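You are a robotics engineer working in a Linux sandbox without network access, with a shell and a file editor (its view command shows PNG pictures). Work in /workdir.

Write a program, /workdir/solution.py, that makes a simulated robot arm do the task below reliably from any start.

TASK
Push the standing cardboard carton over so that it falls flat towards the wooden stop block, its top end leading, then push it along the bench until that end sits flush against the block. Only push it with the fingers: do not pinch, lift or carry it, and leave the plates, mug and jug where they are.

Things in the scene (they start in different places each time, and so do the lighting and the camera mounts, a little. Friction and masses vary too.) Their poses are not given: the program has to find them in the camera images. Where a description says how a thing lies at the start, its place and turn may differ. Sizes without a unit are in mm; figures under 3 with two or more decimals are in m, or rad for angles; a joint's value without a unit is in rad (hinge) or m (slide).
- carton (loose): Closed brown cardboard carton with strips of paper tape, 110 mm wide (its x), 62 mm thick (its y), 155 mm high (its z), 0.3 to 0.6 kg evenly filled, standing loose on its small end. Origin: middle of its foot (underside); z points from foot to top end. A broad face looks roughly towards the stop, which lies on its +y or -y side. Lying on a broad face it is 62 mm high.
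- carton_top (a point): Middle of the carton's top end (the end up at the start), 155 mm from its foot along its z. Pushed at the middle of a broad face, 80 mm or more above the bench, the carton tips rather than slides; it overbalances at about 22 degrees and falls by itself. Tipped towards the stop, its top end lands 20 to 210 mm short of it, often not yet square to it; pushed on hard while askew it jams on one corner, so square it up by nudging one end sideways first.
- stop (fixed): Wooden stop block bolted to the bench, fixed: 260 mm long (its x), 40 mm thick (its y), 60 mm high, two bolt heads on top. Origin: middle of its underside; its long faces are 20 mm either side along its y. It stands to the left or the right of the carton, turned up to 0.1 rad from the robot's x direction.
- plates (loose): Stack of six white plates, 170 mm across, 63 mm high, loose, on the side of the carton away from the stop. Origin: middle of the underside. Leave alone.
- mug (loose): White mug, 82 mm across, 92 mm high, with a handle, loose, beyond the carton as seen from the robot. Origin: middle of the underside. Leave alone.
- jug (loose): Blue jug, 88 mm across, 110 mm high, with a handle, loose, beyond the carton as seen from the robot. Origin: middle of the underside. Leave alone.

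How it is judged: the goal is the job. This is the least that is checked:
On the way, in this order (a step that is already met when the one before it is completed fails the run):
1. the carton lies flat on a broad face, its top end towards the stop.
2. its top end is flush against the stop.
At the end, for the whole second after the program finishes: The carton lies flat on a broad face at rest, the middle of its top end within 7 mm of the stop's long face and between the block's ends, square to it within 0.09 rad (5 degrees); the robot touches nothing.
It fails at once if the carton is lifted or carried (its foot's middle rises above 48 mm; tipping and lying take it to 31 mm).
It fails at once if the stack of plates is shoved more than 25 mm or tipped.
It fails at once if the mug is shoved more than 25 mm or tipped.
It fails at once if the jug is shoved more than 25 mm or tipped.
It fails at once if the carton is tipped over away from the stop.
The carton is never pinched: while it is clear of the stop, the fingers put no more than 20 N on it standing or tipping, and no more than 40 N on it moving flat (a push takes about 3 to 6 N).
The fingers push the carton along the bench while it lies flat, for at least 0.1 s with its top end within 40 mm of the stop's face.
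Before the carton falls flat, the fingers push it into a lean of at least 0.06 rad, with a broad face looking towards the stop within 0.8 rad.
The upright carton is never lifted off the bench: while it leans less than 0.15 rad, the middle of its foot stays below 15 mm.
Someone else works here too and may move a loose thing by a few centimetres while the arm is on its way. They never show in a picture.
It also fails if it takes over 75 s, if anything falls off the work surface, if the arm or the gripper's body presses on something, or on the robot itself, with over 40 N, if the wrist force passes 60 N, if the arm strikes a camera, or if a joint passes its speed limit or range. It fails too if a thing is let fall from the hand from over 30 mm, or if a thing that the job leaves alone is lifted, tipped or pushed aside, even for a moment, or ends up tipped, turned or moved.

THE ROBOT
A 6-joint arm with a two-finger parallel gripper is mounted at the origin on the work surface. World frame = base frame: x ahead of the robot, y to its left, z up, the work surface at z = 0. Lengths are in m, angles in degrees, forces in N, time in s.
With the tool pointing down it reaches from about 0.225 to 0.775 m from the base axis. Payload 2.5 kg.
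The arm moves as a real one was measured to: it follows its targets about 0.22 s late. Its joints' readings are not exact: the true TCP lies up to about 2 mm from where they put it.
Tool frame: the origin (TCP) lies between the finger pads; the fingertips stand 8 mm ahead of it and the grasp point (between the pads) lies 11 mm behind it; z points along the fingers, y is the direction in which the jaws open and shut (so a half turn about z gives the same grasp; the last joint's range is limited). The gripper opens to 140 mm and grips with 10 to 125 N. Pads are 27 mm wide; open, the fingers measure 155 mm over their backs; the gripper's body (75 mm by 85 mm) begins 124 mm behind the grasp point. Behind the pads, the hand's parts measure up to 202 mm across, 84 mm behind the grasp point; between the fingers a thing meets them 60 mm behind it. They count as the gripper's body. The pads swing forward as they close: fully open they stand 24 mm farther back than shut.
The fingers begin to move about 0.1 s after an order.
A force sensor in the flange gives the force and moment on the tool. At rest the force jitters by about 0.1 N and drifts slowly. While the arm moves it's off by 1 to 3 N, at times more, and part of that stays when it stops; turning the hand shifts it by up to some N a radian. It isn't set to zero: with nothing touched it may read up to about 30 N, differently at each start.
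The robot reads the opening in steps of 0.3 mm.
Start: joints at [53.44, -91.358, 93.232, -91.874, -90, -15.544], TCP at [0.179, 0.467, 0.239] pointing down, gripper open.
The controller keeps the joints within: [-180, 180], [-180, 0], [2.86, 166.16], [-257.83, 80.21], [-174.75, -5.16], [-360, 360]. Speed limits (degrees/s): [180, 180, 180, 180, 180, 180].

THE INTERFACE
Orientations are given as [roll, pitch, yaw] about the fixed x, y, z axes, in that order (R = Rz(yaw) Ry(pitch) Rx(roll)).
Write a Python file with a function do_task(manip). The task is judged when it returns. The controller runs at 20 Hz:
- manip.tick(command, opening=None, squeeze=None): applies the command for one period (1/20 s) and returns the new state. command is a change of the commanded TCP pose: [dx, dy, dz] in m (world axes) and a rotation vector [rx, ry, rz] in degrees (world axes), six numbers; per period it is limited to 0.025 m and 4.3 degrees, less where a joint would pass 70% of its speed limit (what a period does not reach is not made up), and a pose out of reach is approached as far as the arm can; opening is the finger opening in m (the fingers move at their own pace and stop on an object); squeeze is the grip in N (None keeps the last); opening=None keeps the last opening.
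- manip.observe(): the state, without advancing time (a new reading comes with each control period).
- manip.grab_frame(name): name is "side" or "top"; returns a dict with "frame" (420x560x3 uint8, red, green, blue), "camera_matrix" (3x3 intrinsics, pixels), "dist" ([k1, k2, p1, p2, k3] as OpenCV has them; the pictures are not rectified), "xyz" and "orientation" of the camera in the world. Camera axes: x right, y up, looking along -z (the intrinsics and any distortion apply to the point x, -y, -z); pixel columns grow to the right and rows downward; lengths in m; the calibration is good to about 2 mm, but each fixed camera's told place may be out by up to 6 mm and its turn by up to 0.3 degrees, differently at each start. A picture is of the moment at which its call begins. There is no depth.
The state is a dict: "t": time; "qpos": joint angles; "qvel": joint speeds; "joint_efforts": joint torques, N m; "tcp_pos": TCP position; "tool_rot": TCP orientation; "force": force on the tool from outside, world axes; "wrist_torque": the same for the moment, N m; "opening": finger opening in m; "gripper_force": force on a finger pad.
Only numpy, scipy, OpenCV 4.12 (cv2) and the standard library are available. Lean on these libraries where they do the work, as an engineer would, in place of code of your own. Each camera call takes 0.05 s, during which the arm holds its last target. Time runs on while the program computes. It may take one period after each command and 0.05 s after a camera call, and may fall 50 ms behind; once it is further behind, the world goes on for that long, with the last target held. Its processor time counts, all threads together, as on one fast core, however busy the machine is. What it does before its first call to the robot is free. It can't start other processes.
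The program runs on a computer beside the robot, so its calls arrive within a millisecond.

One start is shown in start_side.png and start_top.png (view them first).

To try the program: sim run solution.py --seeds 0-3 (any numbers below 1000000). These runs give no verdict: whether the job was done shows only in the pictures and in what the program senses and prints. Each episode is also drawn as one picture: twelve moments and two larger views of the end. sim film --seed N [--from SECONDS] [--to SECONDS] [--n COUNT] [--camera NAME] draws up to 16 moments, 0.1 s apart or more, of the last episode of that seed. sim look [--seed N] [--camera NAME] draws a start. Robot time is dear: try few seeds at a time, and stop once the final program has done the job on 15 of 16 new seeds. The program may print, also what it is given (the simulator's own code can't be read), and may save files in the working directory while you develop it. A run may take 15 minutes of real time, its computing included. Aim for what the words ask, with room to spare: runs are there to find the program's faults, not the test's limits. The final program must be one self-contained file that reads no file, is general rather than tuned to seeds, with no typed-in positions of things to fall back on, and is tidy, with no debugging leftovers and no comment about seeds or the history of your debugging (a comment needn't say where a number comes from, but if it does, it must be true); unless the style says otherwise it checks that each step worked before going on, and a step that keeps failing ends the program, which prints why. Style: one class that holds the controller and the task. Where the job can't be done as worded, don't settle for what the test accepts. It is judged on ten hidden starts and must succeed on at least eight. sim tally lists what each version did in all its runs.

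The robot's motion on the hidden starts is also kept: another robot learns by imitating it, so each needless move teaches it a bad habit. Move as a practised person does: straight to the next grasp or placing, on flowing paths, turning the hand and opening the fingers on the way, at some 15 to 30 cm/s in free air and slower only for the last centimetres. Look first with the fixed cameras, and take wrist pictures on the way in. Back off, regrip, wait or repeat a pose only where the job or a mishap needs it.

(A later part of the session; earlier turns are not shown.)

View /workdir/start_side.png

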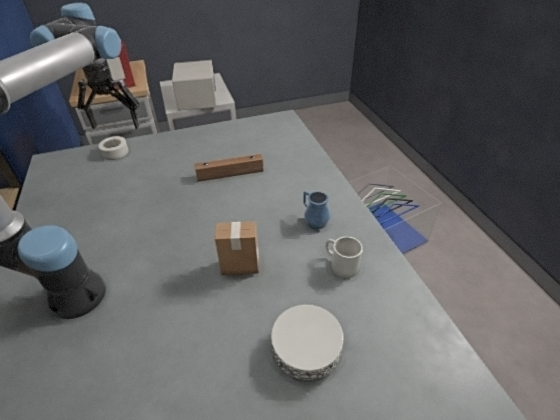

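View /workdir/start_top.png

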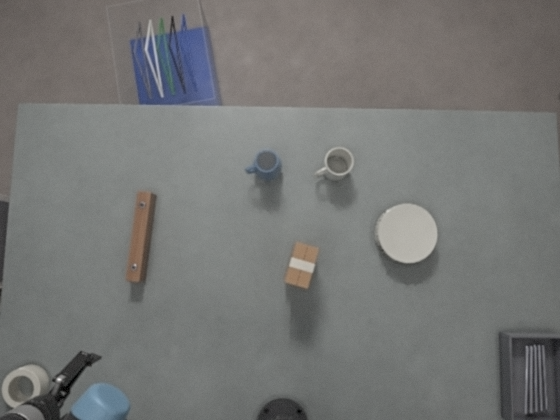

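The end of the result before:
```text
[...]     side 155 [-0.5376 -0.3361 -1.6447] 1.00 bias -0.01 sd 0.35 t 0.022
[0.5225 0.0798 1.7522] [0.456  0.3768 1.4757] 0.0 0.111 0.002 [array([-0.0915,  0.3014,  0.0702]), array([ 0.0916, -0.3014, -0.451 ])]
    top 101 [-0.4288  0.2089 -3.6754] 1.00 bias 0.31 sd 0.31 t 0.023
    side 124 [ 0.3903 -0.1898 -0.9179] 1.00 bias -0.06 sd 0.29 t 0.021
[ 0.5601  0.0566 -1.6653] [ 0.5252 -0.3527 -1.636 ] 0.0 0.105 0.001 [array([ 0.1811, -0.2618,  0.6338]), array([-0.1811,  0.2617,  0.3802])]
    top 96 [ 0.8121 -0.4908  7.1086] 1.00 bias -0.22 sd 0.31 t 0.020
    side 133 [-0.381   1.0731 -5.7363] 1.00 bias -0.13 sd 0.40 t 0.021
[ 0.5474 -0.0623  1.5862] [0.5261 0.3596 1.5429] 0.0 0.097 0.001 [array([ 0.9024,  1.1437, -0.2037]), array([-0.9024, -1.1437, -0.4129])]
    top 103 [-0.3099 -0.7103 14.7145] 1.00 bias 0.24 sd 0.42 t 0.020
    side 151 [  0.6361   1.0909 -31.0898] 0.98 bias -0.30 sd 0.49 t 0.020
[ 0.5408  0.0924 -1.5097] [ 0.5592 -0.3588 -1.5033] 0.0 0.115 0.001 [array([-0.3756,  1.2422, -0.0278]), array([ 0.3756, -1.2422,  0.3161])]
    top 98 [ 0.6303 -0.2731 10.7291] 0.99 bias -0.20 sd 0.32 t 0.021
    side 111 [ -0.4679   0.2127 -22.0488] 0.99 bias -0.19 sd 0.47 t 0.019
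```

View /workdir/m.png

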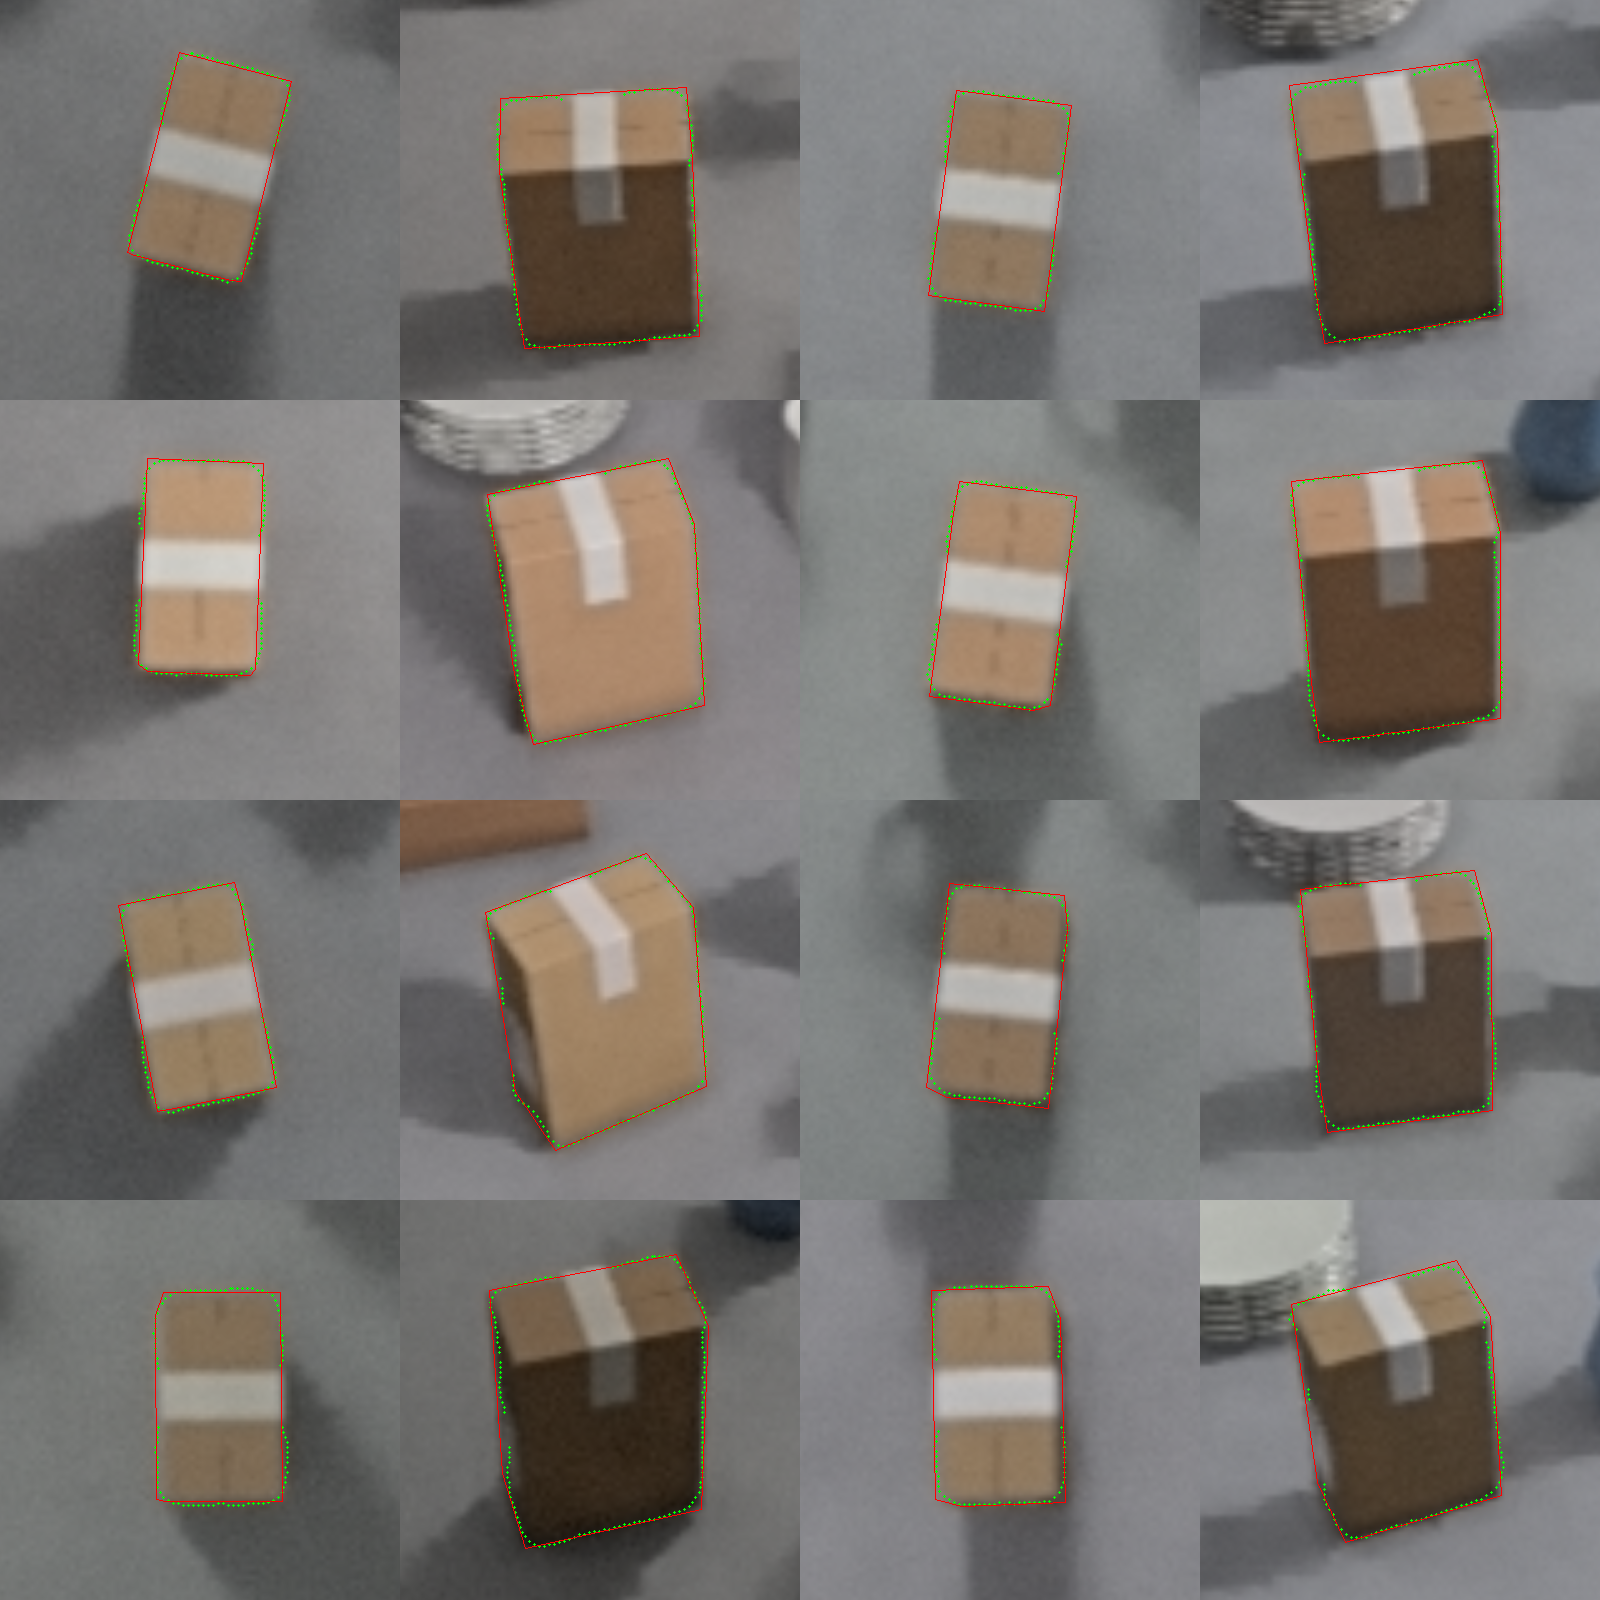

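```bash
cd /workdir; mkdir -p logs; cat > tail.py <<'E'


_Task = CartonTask
def do_task(manip):
    import pickle, time
    L = {"ticks": [], "frames": [], "ev": []}
    class W:
        def observe(s): return manip.observe()
        def tick(s, c, **k):
            r = manip.tick(c, **k); L["ticks"].append((r, T.target.copy(), np.array(c))); return r
        def grab_frame(s, n):
            st = manip.observe(); r = manip.grab_frame(n)
            L["frames"].append((n, r, st, T.carton, T.shape)); return r
    T = _Task(W())
    np.set_printoptions(precision=3, suppress=True)
    def wrap(n, quiet=False):
        f = getattr(T, n)
        def g(*a, **k):
            c0 = T.carton
            r = f(*a, **k); t = manip.observe()["t"]; L["ev"].append((t, n))
            if n == "fit":
                if r[1] < .85 or np.abs((r[0]-c0)*(1,1,.1)).max() > .004: print("  %.2f fit" % t, {k: len(v) for k, v in a[0].items()}, (r[0]-c0)*1e3, "%.2f" % r[1])
            else: print("%.2f" % t, n, r, T.carton, np.array(T.against_stop(T.carton if T.shape == LYING else T.landing(T.carton))))
            return r
        setattr(T, n, g)
    for n in "survey approach turn_standing tip push_home locate fit".split(): wrap(n)
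    try: T.run()
    except RuntimeError as e: print("Stopped", e)
    finally:
        L.update(cameras=T.cameras, stop=T.stop, vessels=T.vessels, side=T.side)
        pickle.dump(L, open("logs/%03d_%03d.pkl" % (abs(T.stop[0])*1e3, abs(T.stop[1])*1e3), "wb"))
        print("log %03d_%03d" % (abs(T.stop[0])*1e3, abs(T.stop[1])*1e3))
E
cat solution.py tail.py > dev.py; sim run dev.py --seeds 0-1
```

```text
seed 0: ran (9.35 s)
  peaks (forces smoothed over 0.04 s; joint_speed as a share of its limit): {'wrist_N': 10.97, 'joint_speed': 0.18}
  printed:
    0.10 survey None [ 0.558 -0.043 -1.711] [ 0.093  0.013 -0.186]
    2.85 approach 0.0 [ 0.557 -0.044 -1.712] [ 0.093  0.012 -0.187]
      4.65 fit {'top': 90, 'side': 172} [ 0.403 -6.061  7.333] 1.00
    4.65 locate None [ 0.543 -0.157 -1.705] [ 0.087  0.013 -0.18 ]
    4.65 tip None [ 0.543 -0.157 -1.705] [ 0.087  0.013 -0.18 ]
    5.10 approach 0.0 [ 0.542 -0.157 -1.701] [ 0.087  0.013 -0.176]
    7.20 push_home True [ 0.526 -0.245 -1.525] [-0.001  0.007  0.   ]
    8.05 locate None [ 0.529 -0.244 -1.519] [-0.     0.01   0.007]
    Carton flush: gap -0.3 mm, 10 mm off the block's middle, skew 0.4 deg
    log 523_341
seed 1: ran (10.2 s)
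  peaks (forces smoothed over 0.04 s; joint_speed as a share of its limit): {'wrist_N': 12.99, 'joint_speed': 0.18}
  printed:
    0.10 survey None [ 0.545  0.021 -1.633] [ 0.197 -0.069 -0.042]
    2.65 approach 0.0 [ 0.545  0.021 -1.638] [ 0.197 -0.07  -0.048]
      4.45 fit {'top': 94, 'side': 159} [ 1.267 -4.621  8.393] 1.00
    4.45 locate None [ 0.539 -0.092 -1.629] [ 0.192 -0.068 -0.039]
    4.45 tip None [ 0.539 -0.092 -1.629] [ 0.192 -0.068 -0.039]
    4.85 approach 0.0 [ 0.539 -0.092 -1.628] [ 0.193 -0.068 -0.038]
    8.05 push_home True [ 0.547 -0.289 -1.59 ] [-0.004 -0.053  0.   ]
    8.90 locate None [ 0.55  -0.285 -1.584] [-0.    -0.05   0.006]
    Carton flush: gap -0.5 mm, -50 mm off the block's middle, skew 0.3 deg
    log 598_383
seed 0 drawn, picture: /workdir/pics/film_10_0.png
seed 1 drawn, picture: /workdir/pics/film_10_1.png
2 run
```

View /workdir/pics/film_10_0.png

```bash
cd /workdir; cat > lg.py <<'E'
import pickle,sys,numpy as np
np.set_printoptions(precision=1,suppress=True,linewidth=200)
L=pickle.load(open(f'logs/{sys.argv[1]}.pkl','rb'));f0=L['ticks'][0][0]['force']
t0=float(sys.argv[2]) if len(sys.argv)>2 else 0;t1=float(sys.argv[3]) if len(sys.argv)>3 else 99
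p=None
for s,tg,c in L['ticks']:
    v=0 if p is None else np.linalg.norm(s['tcp_pos']-p['tcp_pos'])/(s['t']-p['t']);p=s
    if t0<=s['t']<=t1:print('%.2f'%s['t'],tg[:3]*1e3,s['tcp_pos']*1e3,'v%3.0f'%(v*1e3),'step%4.1f'%(np.linalg.norm(c[:3])*1e3),'yaw %.1f'%s['tool_rot'][2],s['force']-f0)
E
python3 lg.py 523_341
```

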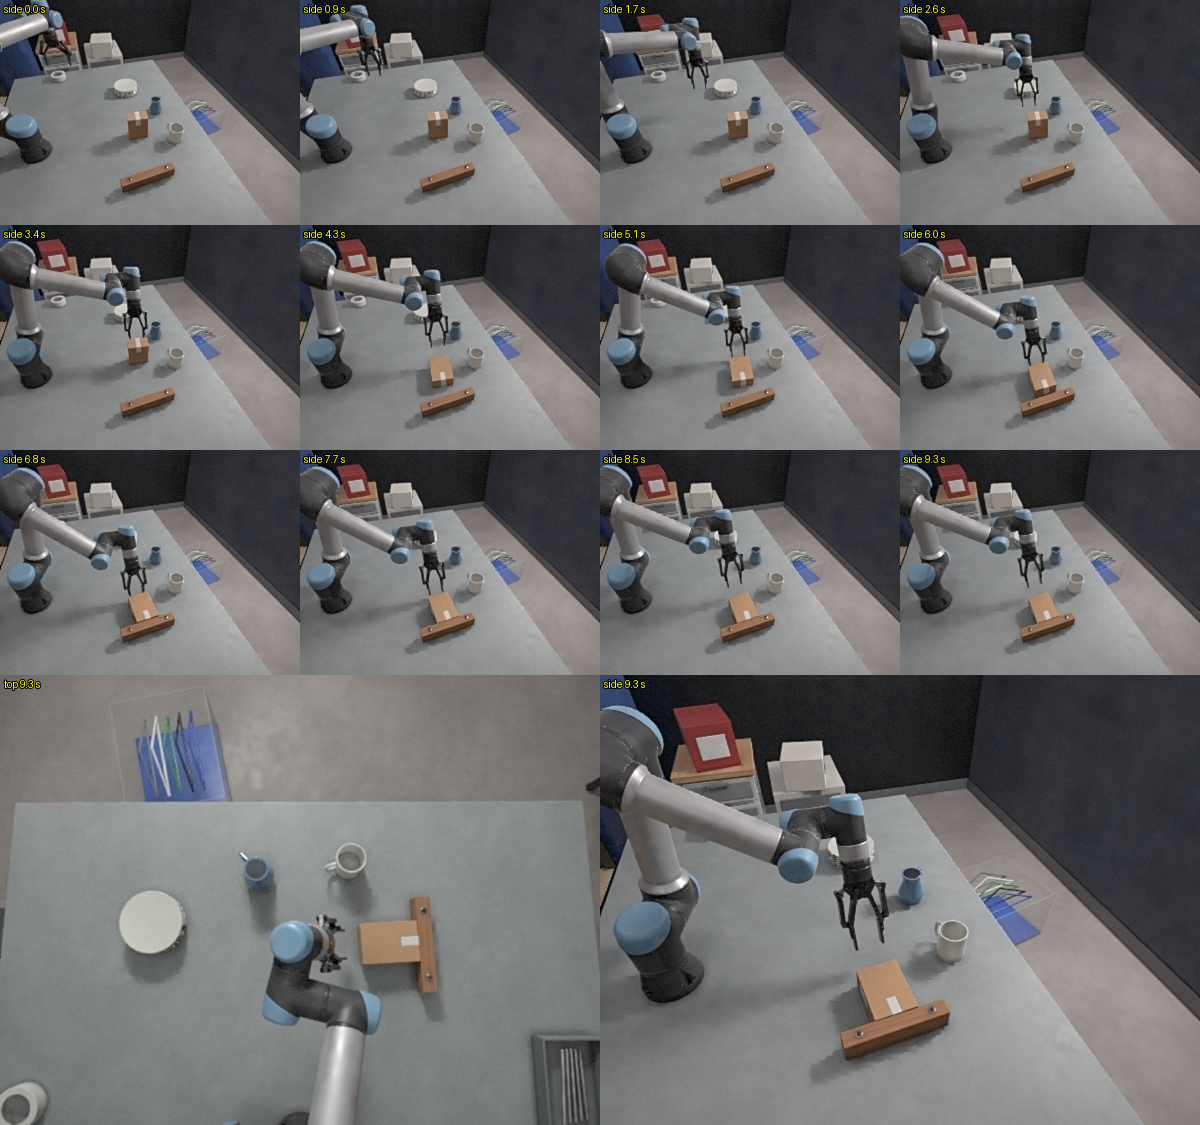

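```text
0.15 [179.3 466.7 239.2] [179.3 466.7 239.2] v  0 step 5.9 yaw 69.0 [0. 0. 0.]
0.20 [183.5 462.7 237.9] [179.7 466.4 239.1] v  9 step 4.5 yaw 69.0 [-1.   0.6  0. ]
0.25 [186.6 459.7 237. ] [180.7 465.4 238.8] v 30 step 5.9 yaw 69.0 [-0.4  0.4 -0.4]
0.30 [190.7 455.6 235.7] [182.5 463.6 238.2] v 52 step 7.4 yaw 69.1 [-1.1  0.4  0.2]
0.35 [195.9 450.5 234.1] [185.1 461.1 237.4] v 73 step 8.9 yaw 69.2 [-0.7  2.   0.7]
0.40 [202.1 444.5 232.2] [188.5 457.8 236.3] v 97 step10.4 yaw 69.3 [-1.6  0.6  0.6]
0.45 [209.4 437.4 229.9] [192.9 453.7 235.1] v122 step11.9 yaw 69.4 [-0.5  0.7  0.7]
0.50 [217.7 429.3 227.4] [198.2 448.7 233.5] v149 step12.4 yaw 69.6 [-1.   0.6  0.4]
0.60 [226.3 420.9 224.7] [210.7 436.8 229.6] v177 step24.5 yaw 70.0 [-0.9 -0.2 -0.3]
0.65 [243.5 404.1 219.4] [217.1 430.6 227.7] v182 step12.6 yaw 70.2 [-2.   2.3  0.4]
0.70 [252.3 395.6 216.7] [225.  423.1 225.3] v224 step12.4 yaw 70.5 [-2.   0.4  0. ]
0.75 [260.9 387.1 214. ] [233.7 414.9 222.7] v244 step12.4 yaw 70.8 [-2.6 -0.8  0.8]
0.80 [269.6 378.7 211.4] [242.5 406.4 220. ] v250 step12.4 yaw 71.0 [-1.3  0.5 -1.1]
0.85 [278.2 370.3 208.7] [251.3 397.9 217.2] v251 step12.4 yaw 71.3 [-0.2 -1.1 -0.1]
0.90 [286.8 361.8 206. ] [260.1 389.4 214.5] v250 step12.4 yaw 71.6 [-1.3 -0.6 -0.8]
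0.95 [295.5 353.4 203.4] [268.8 380.9 211.8] v249 step12.4 yaw 71.9 [-1.3 -0.9 -1.3]
1.00 [304.1 344.9 200.7] [277.5 372.4 209.2] v249 step12.4 yaw 72.2 [-0.5  0.4 -1.4]
1.10 [312.8 336.5 198.1] [294.1 356.1 204. ] v239 step24.5 yaw 72.7 [ 0.1 -0.3 -1.2]
1.15 [329.9 319.8 192.8] [301.6 348.7 201.7] v216 step12.6 yaw 73.0 [-1.   0.8 -0.4]
1.20 [338.7 311.2 190.1] [310.2 340.4 199. ] v246 step12.4 yaw 73.2 [ 0.1  1.5 -1.1]
1.25 [347.3 302.8 187.4] [319.3 331.6 196.3] v258 step12.4 yaw 73.5 [-1.3  0.2 -0.6]
1.30 [356.  294.3 184.7] [328.4 322.8 193.5] v259 step12.4 yaw 73.8 [-2.3 -0.1 -1.1]
1.35 [364.6 285.9 182.1] [337.3 314.1 190.7] v256 step12.4 yaw 74.1 [-1.5  1.1 -2.6]
1.40 [373.3 277.5 179.4] [346.2 305.4 188. ] v254 step12.4 yaw 74.4 [-0.9  1.9 -1.5]
1.45 [381.9 269.  176.7] [355.  296.8 185.3] v252 step12.4 yaw 74.7 [-1.1 -1.3 -1.1]
1.50 [390.5 260.6 174.1] [363.7 288.3 182.6] v250 step12.4 yaw 75.0 [-0.6  1.4 -1.1]
1.60 [399.1 252.  171.4] [380.3 271.8 177.4] v240 step24.5 yaw 75.5 [-0.3  0.8 -1.1]
1.65 [415.9 235.  166.2] [387.8 264.4 175.1] v216 step12.6 yaw 75.8 [-1.6  1.7  0.2]
1.70 [424.6 226.2 163.5] [396.4 255.9 172.5] v246 step12.4 yaw 76.1 [-1.4  0.3 -1.2]
1.75 [433.  217.5 160.9] [405.3 247.  169.8] v258 step12.4 yaw 76.4 [-1.2  1.2 -1.7]
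1.80 [441.3 208.8 158.3] [414.2 238.  167. ] v259 step12.4 yaw 76.7 [-2.   0.7 -1.7]
1.85 [449.6 200.  155.8] [423.  229.  164.3] v257 step12.4 yaw 76.9 [-0.2 -0.2 -1.9]
1.90 [457.8 191.1 153.2] [431.6 220.1 161.6] v254 step12.4 yaw 77.2 [-0.5 -0.3 -1.3]
1.95 [466.  182.1 150.6] [440.1 211.2 159. ] v252 step12.4 yaw 77.5 [ 0.4  0.1 -2. ]
2.05 [474.1 173.1 148.1] [456.1 193.9 153.9] v241 step24.5 yaw 78.0 [ 0.8 -0.4 -1.6]
2.10 [489.8 155.  143.1] [463.3 186.  151.7] v217 step12.7 yaw 78.3 [-2.5  0.8 -0.3]
2.15 [497.8 145.5 140.6] [471.4 177.1 149.3] v247 step12.4 yaw 78.6 [-2.4  1.1 -2.1]
2.25 [505.5 136.1 138.2] [487.4 158.6 144.1] v250 step24.5 yaw 79.1 [-0.3 -0.7 -1. ]
2.30 [520.3 117.2 133.4] [494.5 150.1 141.9] v225 step12.7 yaw 79.3 [-2.2  2.  -0.6]
2.35 [527.6 107.1 131.1] [502.5 140.6 139.4] v253 step12.4 yaw 79.6 [-1.4  0.2 -2.2]
2.45 [534.6  97.1 128.8] [517.7 120.9 134.5] v254 step24.5 yaw 80.1 [-1.1  0.2 -2.6]
2.50 [547.5  76.7 124.5] [524.3 111.9 132.3] v228 step12.7 yaw 80.3 [-2.7  0.7 -2.1]
2.55 [553.5  65.7 122.5] [531.5 101.7 130.1] v254 step12.1 yaw 80.6 [-1.7  0.2 -1.9]
2.65 [558.7  54.9 120.7] [544.7  80.5 125.6] v254 step19.3 yaw 81.1 [-0.5 -1.  -2.2]
2.70 [564.8  36.8 118.3] [549.9  71.  123.7] v218 step 7.6 yaw 81.2 [-1.6  1.5 -3.1]
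2.75 [566.2  29.3 117.6] [554.6  61.  122.1] v224 step 6.2 yaw 81.4 [-0.5  0.9 -3.4]
2.85 [566.6  23.2 117.3] [561.2  42.9 119.5] v195 step 6.2 yaw 81.7 [-0.8 -2.1 -1.8]
2.90 [566.3  17.  117.1] [563.1  36.  118.7] v144 step 5.0 yaw 81.8 [-0.6 -1.  -1.9]
2.95 [565.5  12.1 117.1] [564.2  29.8 118.1] v125 step 5.0 yaw 81.8 [-0.7 -0.1 -1.7]
3.00 [564.7   7.1 117.1] [564.7  24.1 117.7] v115 step 5.0 yaw 81.9 [-1.9 -1.7 -2. ]
3.05 [564.    2.2 117.1] [564.9  18.7 117.5] v109 step 4.9 yaw 81.9 [-1.2 -0.9 -1.5]
3.10 [563.3  -2.4 118.8] [564.7  13.5 117.5] v105 step 5.0 yaw 81.9 [-0.7  0.7 -2.1]
3.15 [562.6  -6.9 120.9] [564.3   8.4 117.9] v101 step 5.0 yaw 81.9 [-1.1 -0.2 -3. ]
3.20 [562.  -11.4 122.9] [563.9   3.6 118.8] v 99 step 5.0 yaw 81.9 [-1.8 -0.7 -2.5]
3.25 [561.3 -16.  124.6] [563.3  -1.1 120. ] v 98 step 5.0 yaw 81.9 [-1.9  1.4 -2.1]
3.30 [560.7 -20.7 126.2] [562.7  -5.8 121.3] v 98 step 5.0 yaw 81.9 [-1.8  1.1 -1.3]
3.35 [560.  -25.5 127.6] [562.2 -10.5 122.9] v 99 step 5.0 yaw 81.9 [-2.   0.3 -0.3]
3.40 [559.3 -30.3 128.9] [561.6 -15.2 124.5] v100 step 5.0 yaw 81.9 [-2.1  0.7 -0.1]
3.45 [558.6 -35.1 129.9] [561.  -19.9 125.9] v100 step 5.0 yaw 81.9 [-1.8  0.9  0.1]
3.50 [557.9 -40.  130.8] [560.3 -24.7 127.2] v100 step 5.0 yaw 81.9 [-0.8  1.2 -1.6]
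3.55 [557.2 -44.9 131.5] [559.6 -29.6 128.4] v100 step 5.0 yaw 81.9 [-1.  -0.2 -1.9]
3.60 [556.5 -49.8 132. ] [559.  -34.4 129.4] v100 step 5.0 yaw 81.9 [-1.9  0.3 -2.4]
3.65 [555.8 -54.8 132.3] [558.2 -39.3 130.3] v100 step 4.8 yaw 81.9 [-1.8  0.2 -2.1]
3.70 [555.1 -59.5 132.4] [557.5 -44.1 130.9] v 99 step 4.3 yaw 81.9 [-1.4 -0.4 -1.7]
3.75 [554.5 -63.8 132.4] [556.8 -49.  131.4] v 98 step 2.5 yaw 81.9 [-1.4 -0.1 -2.6]
3.80 [554.2 -66.3 132.3] [556.2 -53.5 131.7] v 92 step 1.2 yaw 81.9 [-1.1 -0.8 -1.7]
3.85 [554.  -67.5 132.2] [555.6 -57.5 131.9] v 81 step 0.5 yaw 81.9 [-1.1 -0.8 -1.9]
3.90 [553.9 -68.  132.2] [555.1 -60.7 132. ] v 65 step 1.9 yaw 81.9 [-1.3 -1.  -2.9]
3.95 [554.2 -66.4 131.3] [554.7 -63.  132.1] v 46 step 3.6 yaw 81.9 [-1.7 -0.4 -2.4]
4.00 [554.6 -63.  130.1] [554.6 -64.1 131.9] v 23 step 5.1 yaw 81.9 [-2.1 -0.4 -2.1]
4.05 [555.3 -58.3 128.4] [554.6 -63.8 131.3] v 13 step 6.6 yaw 81.9 [-1.6 -0.8 -2. ]
4.10 [556.2 -52.1 126.3] [554.8 -62.2 130.4] v 37 step 7.5 yaw 81.9 [-1.5 -1.7 -1.9]
4.15 [557.2 -45.3 123.3] [555.3 -59.2 129.1] v 66 step 7.5 yaw 81.9 [-1.6 -1.8 -1.9]
4.20 [558.  -39.8 118.3] [555.9 -55.2 127.3] v 90 step 7.5 yaw 81.9 [-1.  -1.9 -0.8]
4.25 [558.5 -35.7 112.1] [556.7 -50.6 124.5] v108 step 7.5 yaw 81.9 [-1.3 -1.8 -0.8]
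4.30 [559.  -32.6 105.3] [557.4 -46.1 120.7] v119 step 7.5 yaw 81.9 [-1.2 -1.1 -1.1]
4.35 [559.3 -30.2  98.2] [558.  -41.8 116. ] v127 step 7.5 yaw 81.9 [-1.4 -1.4 -2.3]
4.40 [559.6 -28.4  90.9] [558.6 -38.2 110.5] v132 step 7.2 yaw 81.9 [-2.4 -0.1 -1.4]
4.45 [559.8 -27.1  83.8] [559.  -35.  104.5] v137 step 5.5 yaw 81.9 [-0.9  0.1 -2.4]
4.50 [559.9 -26.3  78.3] [559.3 -32.5  98.1] v137 step 4.1 yaw 81.9 [-1.3 -0.5 -2.4]
4.55 [559.9 -25.8  74.3] [559.6 -30.5  92. ] v130 step 0.1 yaw 81.9 [-0.6  0.6 -2.8]
4.70 [559.9 -25.8  74.1] [559.7 -27.1  79.6] v 85 step13.0 yaw 81.9 [-1.8 -1.  -1.8]
4.75 [560.  -25.8  61.1] [560.  -26.7  76.8] v 57 step 8.0 yaw 81.9 [-1.8 -1.5 -0.1]
4.85 [560.1 -25.8  53.2] [560.2 -26.1  67.1] v 97 step21.6 yaw 82.0 [-1.5 -1.3 -2.4]
4.90 [559.6 -30.   31.9] [560.4 -26.4  61.3] v117 step 8.1 yaw 82.0 [-0.8 -0.6  0.3]
4.95 [558.9 -35.9  26.5] [560.5 -27.6  53.4] v159 step 6.8 yaw 82.1 [-0.8  0.3 -1.6]
5.05 [558.  -42.1  24. ] [559.4 -33.2  38.5] v159 step 8.4 yaw 82.2 [-1.6 -0.9 -3.1]
5.10 [556.9 -50.4  23.1] [558.9 -36.5  33.6] v119 step 0.2 yaw 82.2 [-2.5  0.3 -3.6]
5.15 [556.9 -50.6  23.1] [558.3 -40.2  30. ] v104 step 3.5 yaw 82.3 [-3.1 -1.1 -3.5]
5.20 [556.3 -54.   23.1] [557.8 -43.7  27.6] v 85 step 3.5 yaw 82.3 [-1.5 -1.2 -3.1]
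5.25 [555.6 -57.4  23.1] [557.3 -47.   26. ] v 74 step 3.5 yaw 82.3 [-1.6 -1.6 -2. ]
5.30 [555.  -60.9  23.1] [556.8 -50.3  25. ] v 70 step 3.5 yaw 82.3 [-0.8 -0.3 -2.7]
5.35 [554.4 -64.3  23.1] [556.3 -53.7  24.3] v 69 step 3.3 yaw 82.4 [-1.3  0.1 -1.4]
5.40 [553.4 -67.5  23.1] [555.7 -57.   23.9] v 68 step 4.6 yaw 82.4 [-1.9  0.4 -3.2]
5.45 [551.2 -71.5  23.1] [554.9 -60.4  23.6] v 70 step 5.9 yaw 82.5 [-1.5 -0.2 -1.9]
5.50 [548.4 -76.7  23.1] [553.8 -64.   23.4] v 76 step 5.9 yaw 82.8 [-1.8 -0.5 -2.3]
5.55 [545.6 -82.   23.1] [552.2 -67.9  23.3] v 84 step 5.9 yaw 83.2 [-1.8  2.8 -0.1]
5.60 [542.9 -87.3  23.1] [550.3 -72.2  23.2] v 95 step 5.9 yaw 83.7 [-1.4  1.9 -1. ]
5.65 [540.3 -92.6  23.1] [548.1 -76.9  23.2] v102 step 5.9 yaw 84.2 [-1.6  1.3 -1. ]
5.70 [537.7 -97.9  23.1] [545.8 -81.8  23.2] v109 step 5.9 yaw 84.9 [-1.1  1.1 -0.9]
5.75 [ 535.2 -103.3   23.1] [543.4 -86.9  23.2] v112 step 5.9 yaw 85.6 [-1.   0.7 -0.9]
5.80 [ 532.8 -108.7   23.1] [540.9 -92.   23.2] v114 step 5.9 yaw 86.3 [-0.9  1.2 -1.1]
5.85 [ 530.4 -114.1   23.1] [538.5 -97.3  23.2] v116 step 5.9 yaw 87.0 [-1.2  0.9 -1.7]
5.90 [ 528.1 -119.6   23.1] [ 536.  -102.6   23.2] v117 step 5.5 yaw 87.7 [-1.7 -0.2 -0.4]
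5.95 [ 526.1 -124.6   23.1] [ 533.6 -107.9   23.1] v116 step 4.6 yaw 88.5 [-0.4  1.2 -0.7]
6.00 [ 524.4 -128.9   23.1] [ 531.4 -113.1   23.2] v114 step 3.9 yaw 89.2 [-0.7  1.8 -0.6]
6.05 [ 523.  -132.6   23.1] [ 529.2 -118.1   23.1] v108 step 3.4 yaw 89.9 [-2.   1.  -1.1]
6.10 [ 521.8 -135.8   23.1] [ 527.3 -122.6   23.1] v 99 step 2.9 yaw 90.6 [-1.7  1.6 -0.9]
6.15 [ 521.3 -138.7   23.1] [ 525.6 -126.8   23.1] v 90 step 2.5 yaw 91.1 [-2.5  1.2 -0.8]
6.20 [ 521.4 -141.2   23.1] [ 524.3 -130.5   23.1] v 79 step 1.9 yaw 91.6 [-2.5  0.8 -1. ]
6.25 [ 521.5 -143.1   23.1] [ 523.3 -133.9   23.1] v 69 step 1.5 yaw 91.9 [-3.2  0.7 -1.3]
6.30 [ 521.6 -144.5   23.1] [ 522.8 -136.8   23.2] v 59 step 1.1 yaw 92.1 [-3.2  0.3 -1.3]
6.35 [ 521.6 -145.7   23.1] [ 522.4 -139.2   23.2] v 50 step 0.9 yaw 92.3 [-2.7  1.  -0.7]
6.40 [ 521.7 -146.5   23.1] [ 522.1 -141.2   23.2] v 41 step 0.7 yaw 92.4 [-2.7  1.  -1.5]
6.45 [ 521.7 -147.2   23.1] [ 522.  -142.9   23.2] v 34 step 0.6 yaw 92.5 [-2.7  1.4 -1.3]
6.50 [ 521.7 -147.8   23.1] [ 521.9 -144.3   23.2] v 27 step 0.6 yaw 92.5 [-3.1  1.1 -1.2]
6.55 [ 521.7 -148.4   23.1] [ 521.8 -145.4   23.2] v 22 step 0.6 yaw 92.6 [-3.1  0.8 -1.2]
6.60 [ 521.8 -149.    23.1] [ 521.8 -146.3   23.2] v 19 step 0.6 yaw 92.6 [-2.7  1.  -1.1]
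6.65 [ 521.8 -149.6   23.1] [ 521.8 -147.1   23.2] v 16 step 0.6 yaw 92.6 [-2.4  1.3 -1.3]
6.70 [ 521.8 -150.2   23.1] [ 521.8 -147.9   23.2] v 15 step 0.6 yaw 92.6 [-2.1  1.5 -0.9]
6.75 [ 521.9 -150.8   23.1] [ 521.9 -148.6   23.2] v 14 step 0.6 yaw 92.6 [-2.5  1.5 -0.9]
6.80 [ 521.9 -151.4   23.1] [ 521.9 -149.2   23.2] v 13 step 0.6 yaw 92.6 [-3.   1.4 -1.1]
6.85 [ 521.9 -152.    23.1] [ 521.9 -149.9   23.2] v 13 step 0.6 yaw 92.6 [-2.3  1.4 -1. ]
6.90 [ 521.9 -152.6   23.1] [ 521.9 -150.5   23.2] v 12 step 0.6 yaw 92.6 [-3.1  1.3 -0.4]
6.95 [ 522.  -153.2   23.1] [ 522.  -151.1   23.2] v 12 step 0.6 yaw 92.6 [-2.9  1.5 -0.8]
7.00 [ 522.  -153.8   23.1] [ 522.  -151.7   23.2] v 12 step 0.6 yaw 92.6 [-2.8  1.7 -1.1]
7.05 [ 522.  -154.4   23.1] [ 522.  -152.3   23.2] v 12 step 0.6 yaw 92.6 [-2.7  1.  -1. ]
7.10 [ 522.  -155.    23.1] [ 522.  -152.9   23.2] v 12 step 0.6 yaw 92.6 [-2.7  1.7 -0.9]
7.15 [ 522.1 -155.6   23.1] [ 522.1 -153.3   23.1] v  8 step 0.6 yaw 92.6 [-3.1  6.1  1.5]
7.20 [ 522.1 -156.2   23.1] [ 522.2 -153.6   23.1] v  6 step 2.9 yaw 92.6 [-3.2  9.7  3.1]
7.25 [ 522.1 -153.3   23.1] [ 522.3 -153.7   23.1] v  3 step 1.5 yaw 92.6 [-3.3 10.   3.3]
7.30 [ 522.  -151.8   23.1] [ 522.3 -153.5   23.1] v  4 step 3.0 yaw 92.6 [-2.6  6.5  1.5]
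7.35 [ 521.9 -148.8   23.1] [ 522.3 -153.    23.2] v  9 step 4.5 yaw 92.6 [-1.5  0.9 -0.9]
7.40 [ 521.7 -144.4   23.1] [ 522.1 -151.9   23.2] v 23 step 5.8 yaw 92.6 [-2.6 -1.2 -1.7]
7.45 [ 521.4 -139.    25.3] [ 521.9 -149.6   23.3] v 46 step 7.5 yaw 92.6 [-2.6 -1.  -2.6]
7.50 [ 521.2 -134.1   31. ] [ 521.7 -146.4   24.1] v 66 step 9.0 yaw 92.6 [-2.5 -1.2 -2.7]
7.55 [ 521.  -129.3   38.6] [ 521.4 -142.6   26.2] v 87 step10.5 yaw 92.6 [-1.9 -1.  -3.4]
7.60 [ 520.8 -124.3   47.9] [ 521.3 -138.5   29.9] v111 step10.0 yaw 92.6 [-2.5 -1.  -4. ]
7.65 [ 520.6 -119.9   56.9] [ 521.2 -134.1   35.2] v137 step 8.4 yaw 92.6 [-3.4 -1.6 -3.4]
7.70 [ 520.4 -116.4   64.5] [ 521.2 -129.8   41.7] v155 step 6.9 yaw 92.6 [-2.7 -0.4 -3.7]
7.75 [ 520.3 -113.6   70.9] [ 521.2 -125.7   48.6] v161 step 5.4 yaw 92.6 [-3.4 -0.6 -2.1]
7.80 [ 520.2 -111.5   75.9] [ 521.1 -121.9   55.5] v157 step 3.9 yaw 92.6 [-2.2 -0.  -2.2]
7.85 [ 520.1 -109.9   79.5] [ 521.  -118.6   61.8] v144 step 2.4 yaw 92.6 [-1.9 -0.5 -1.8]
7.90 [ 520.1 -109.    81.7] [ 520.9 -115.9   67.4] v125 step 0.9 yaw 92.6 [-2.5  0.3 -1.4]
7.95 [ 520.1 -108.6   82.6] [ 520.8 -113.7   72. ] v102 step 0.6 yaw 92.6 [-3.  -0.4 -1.6]
```

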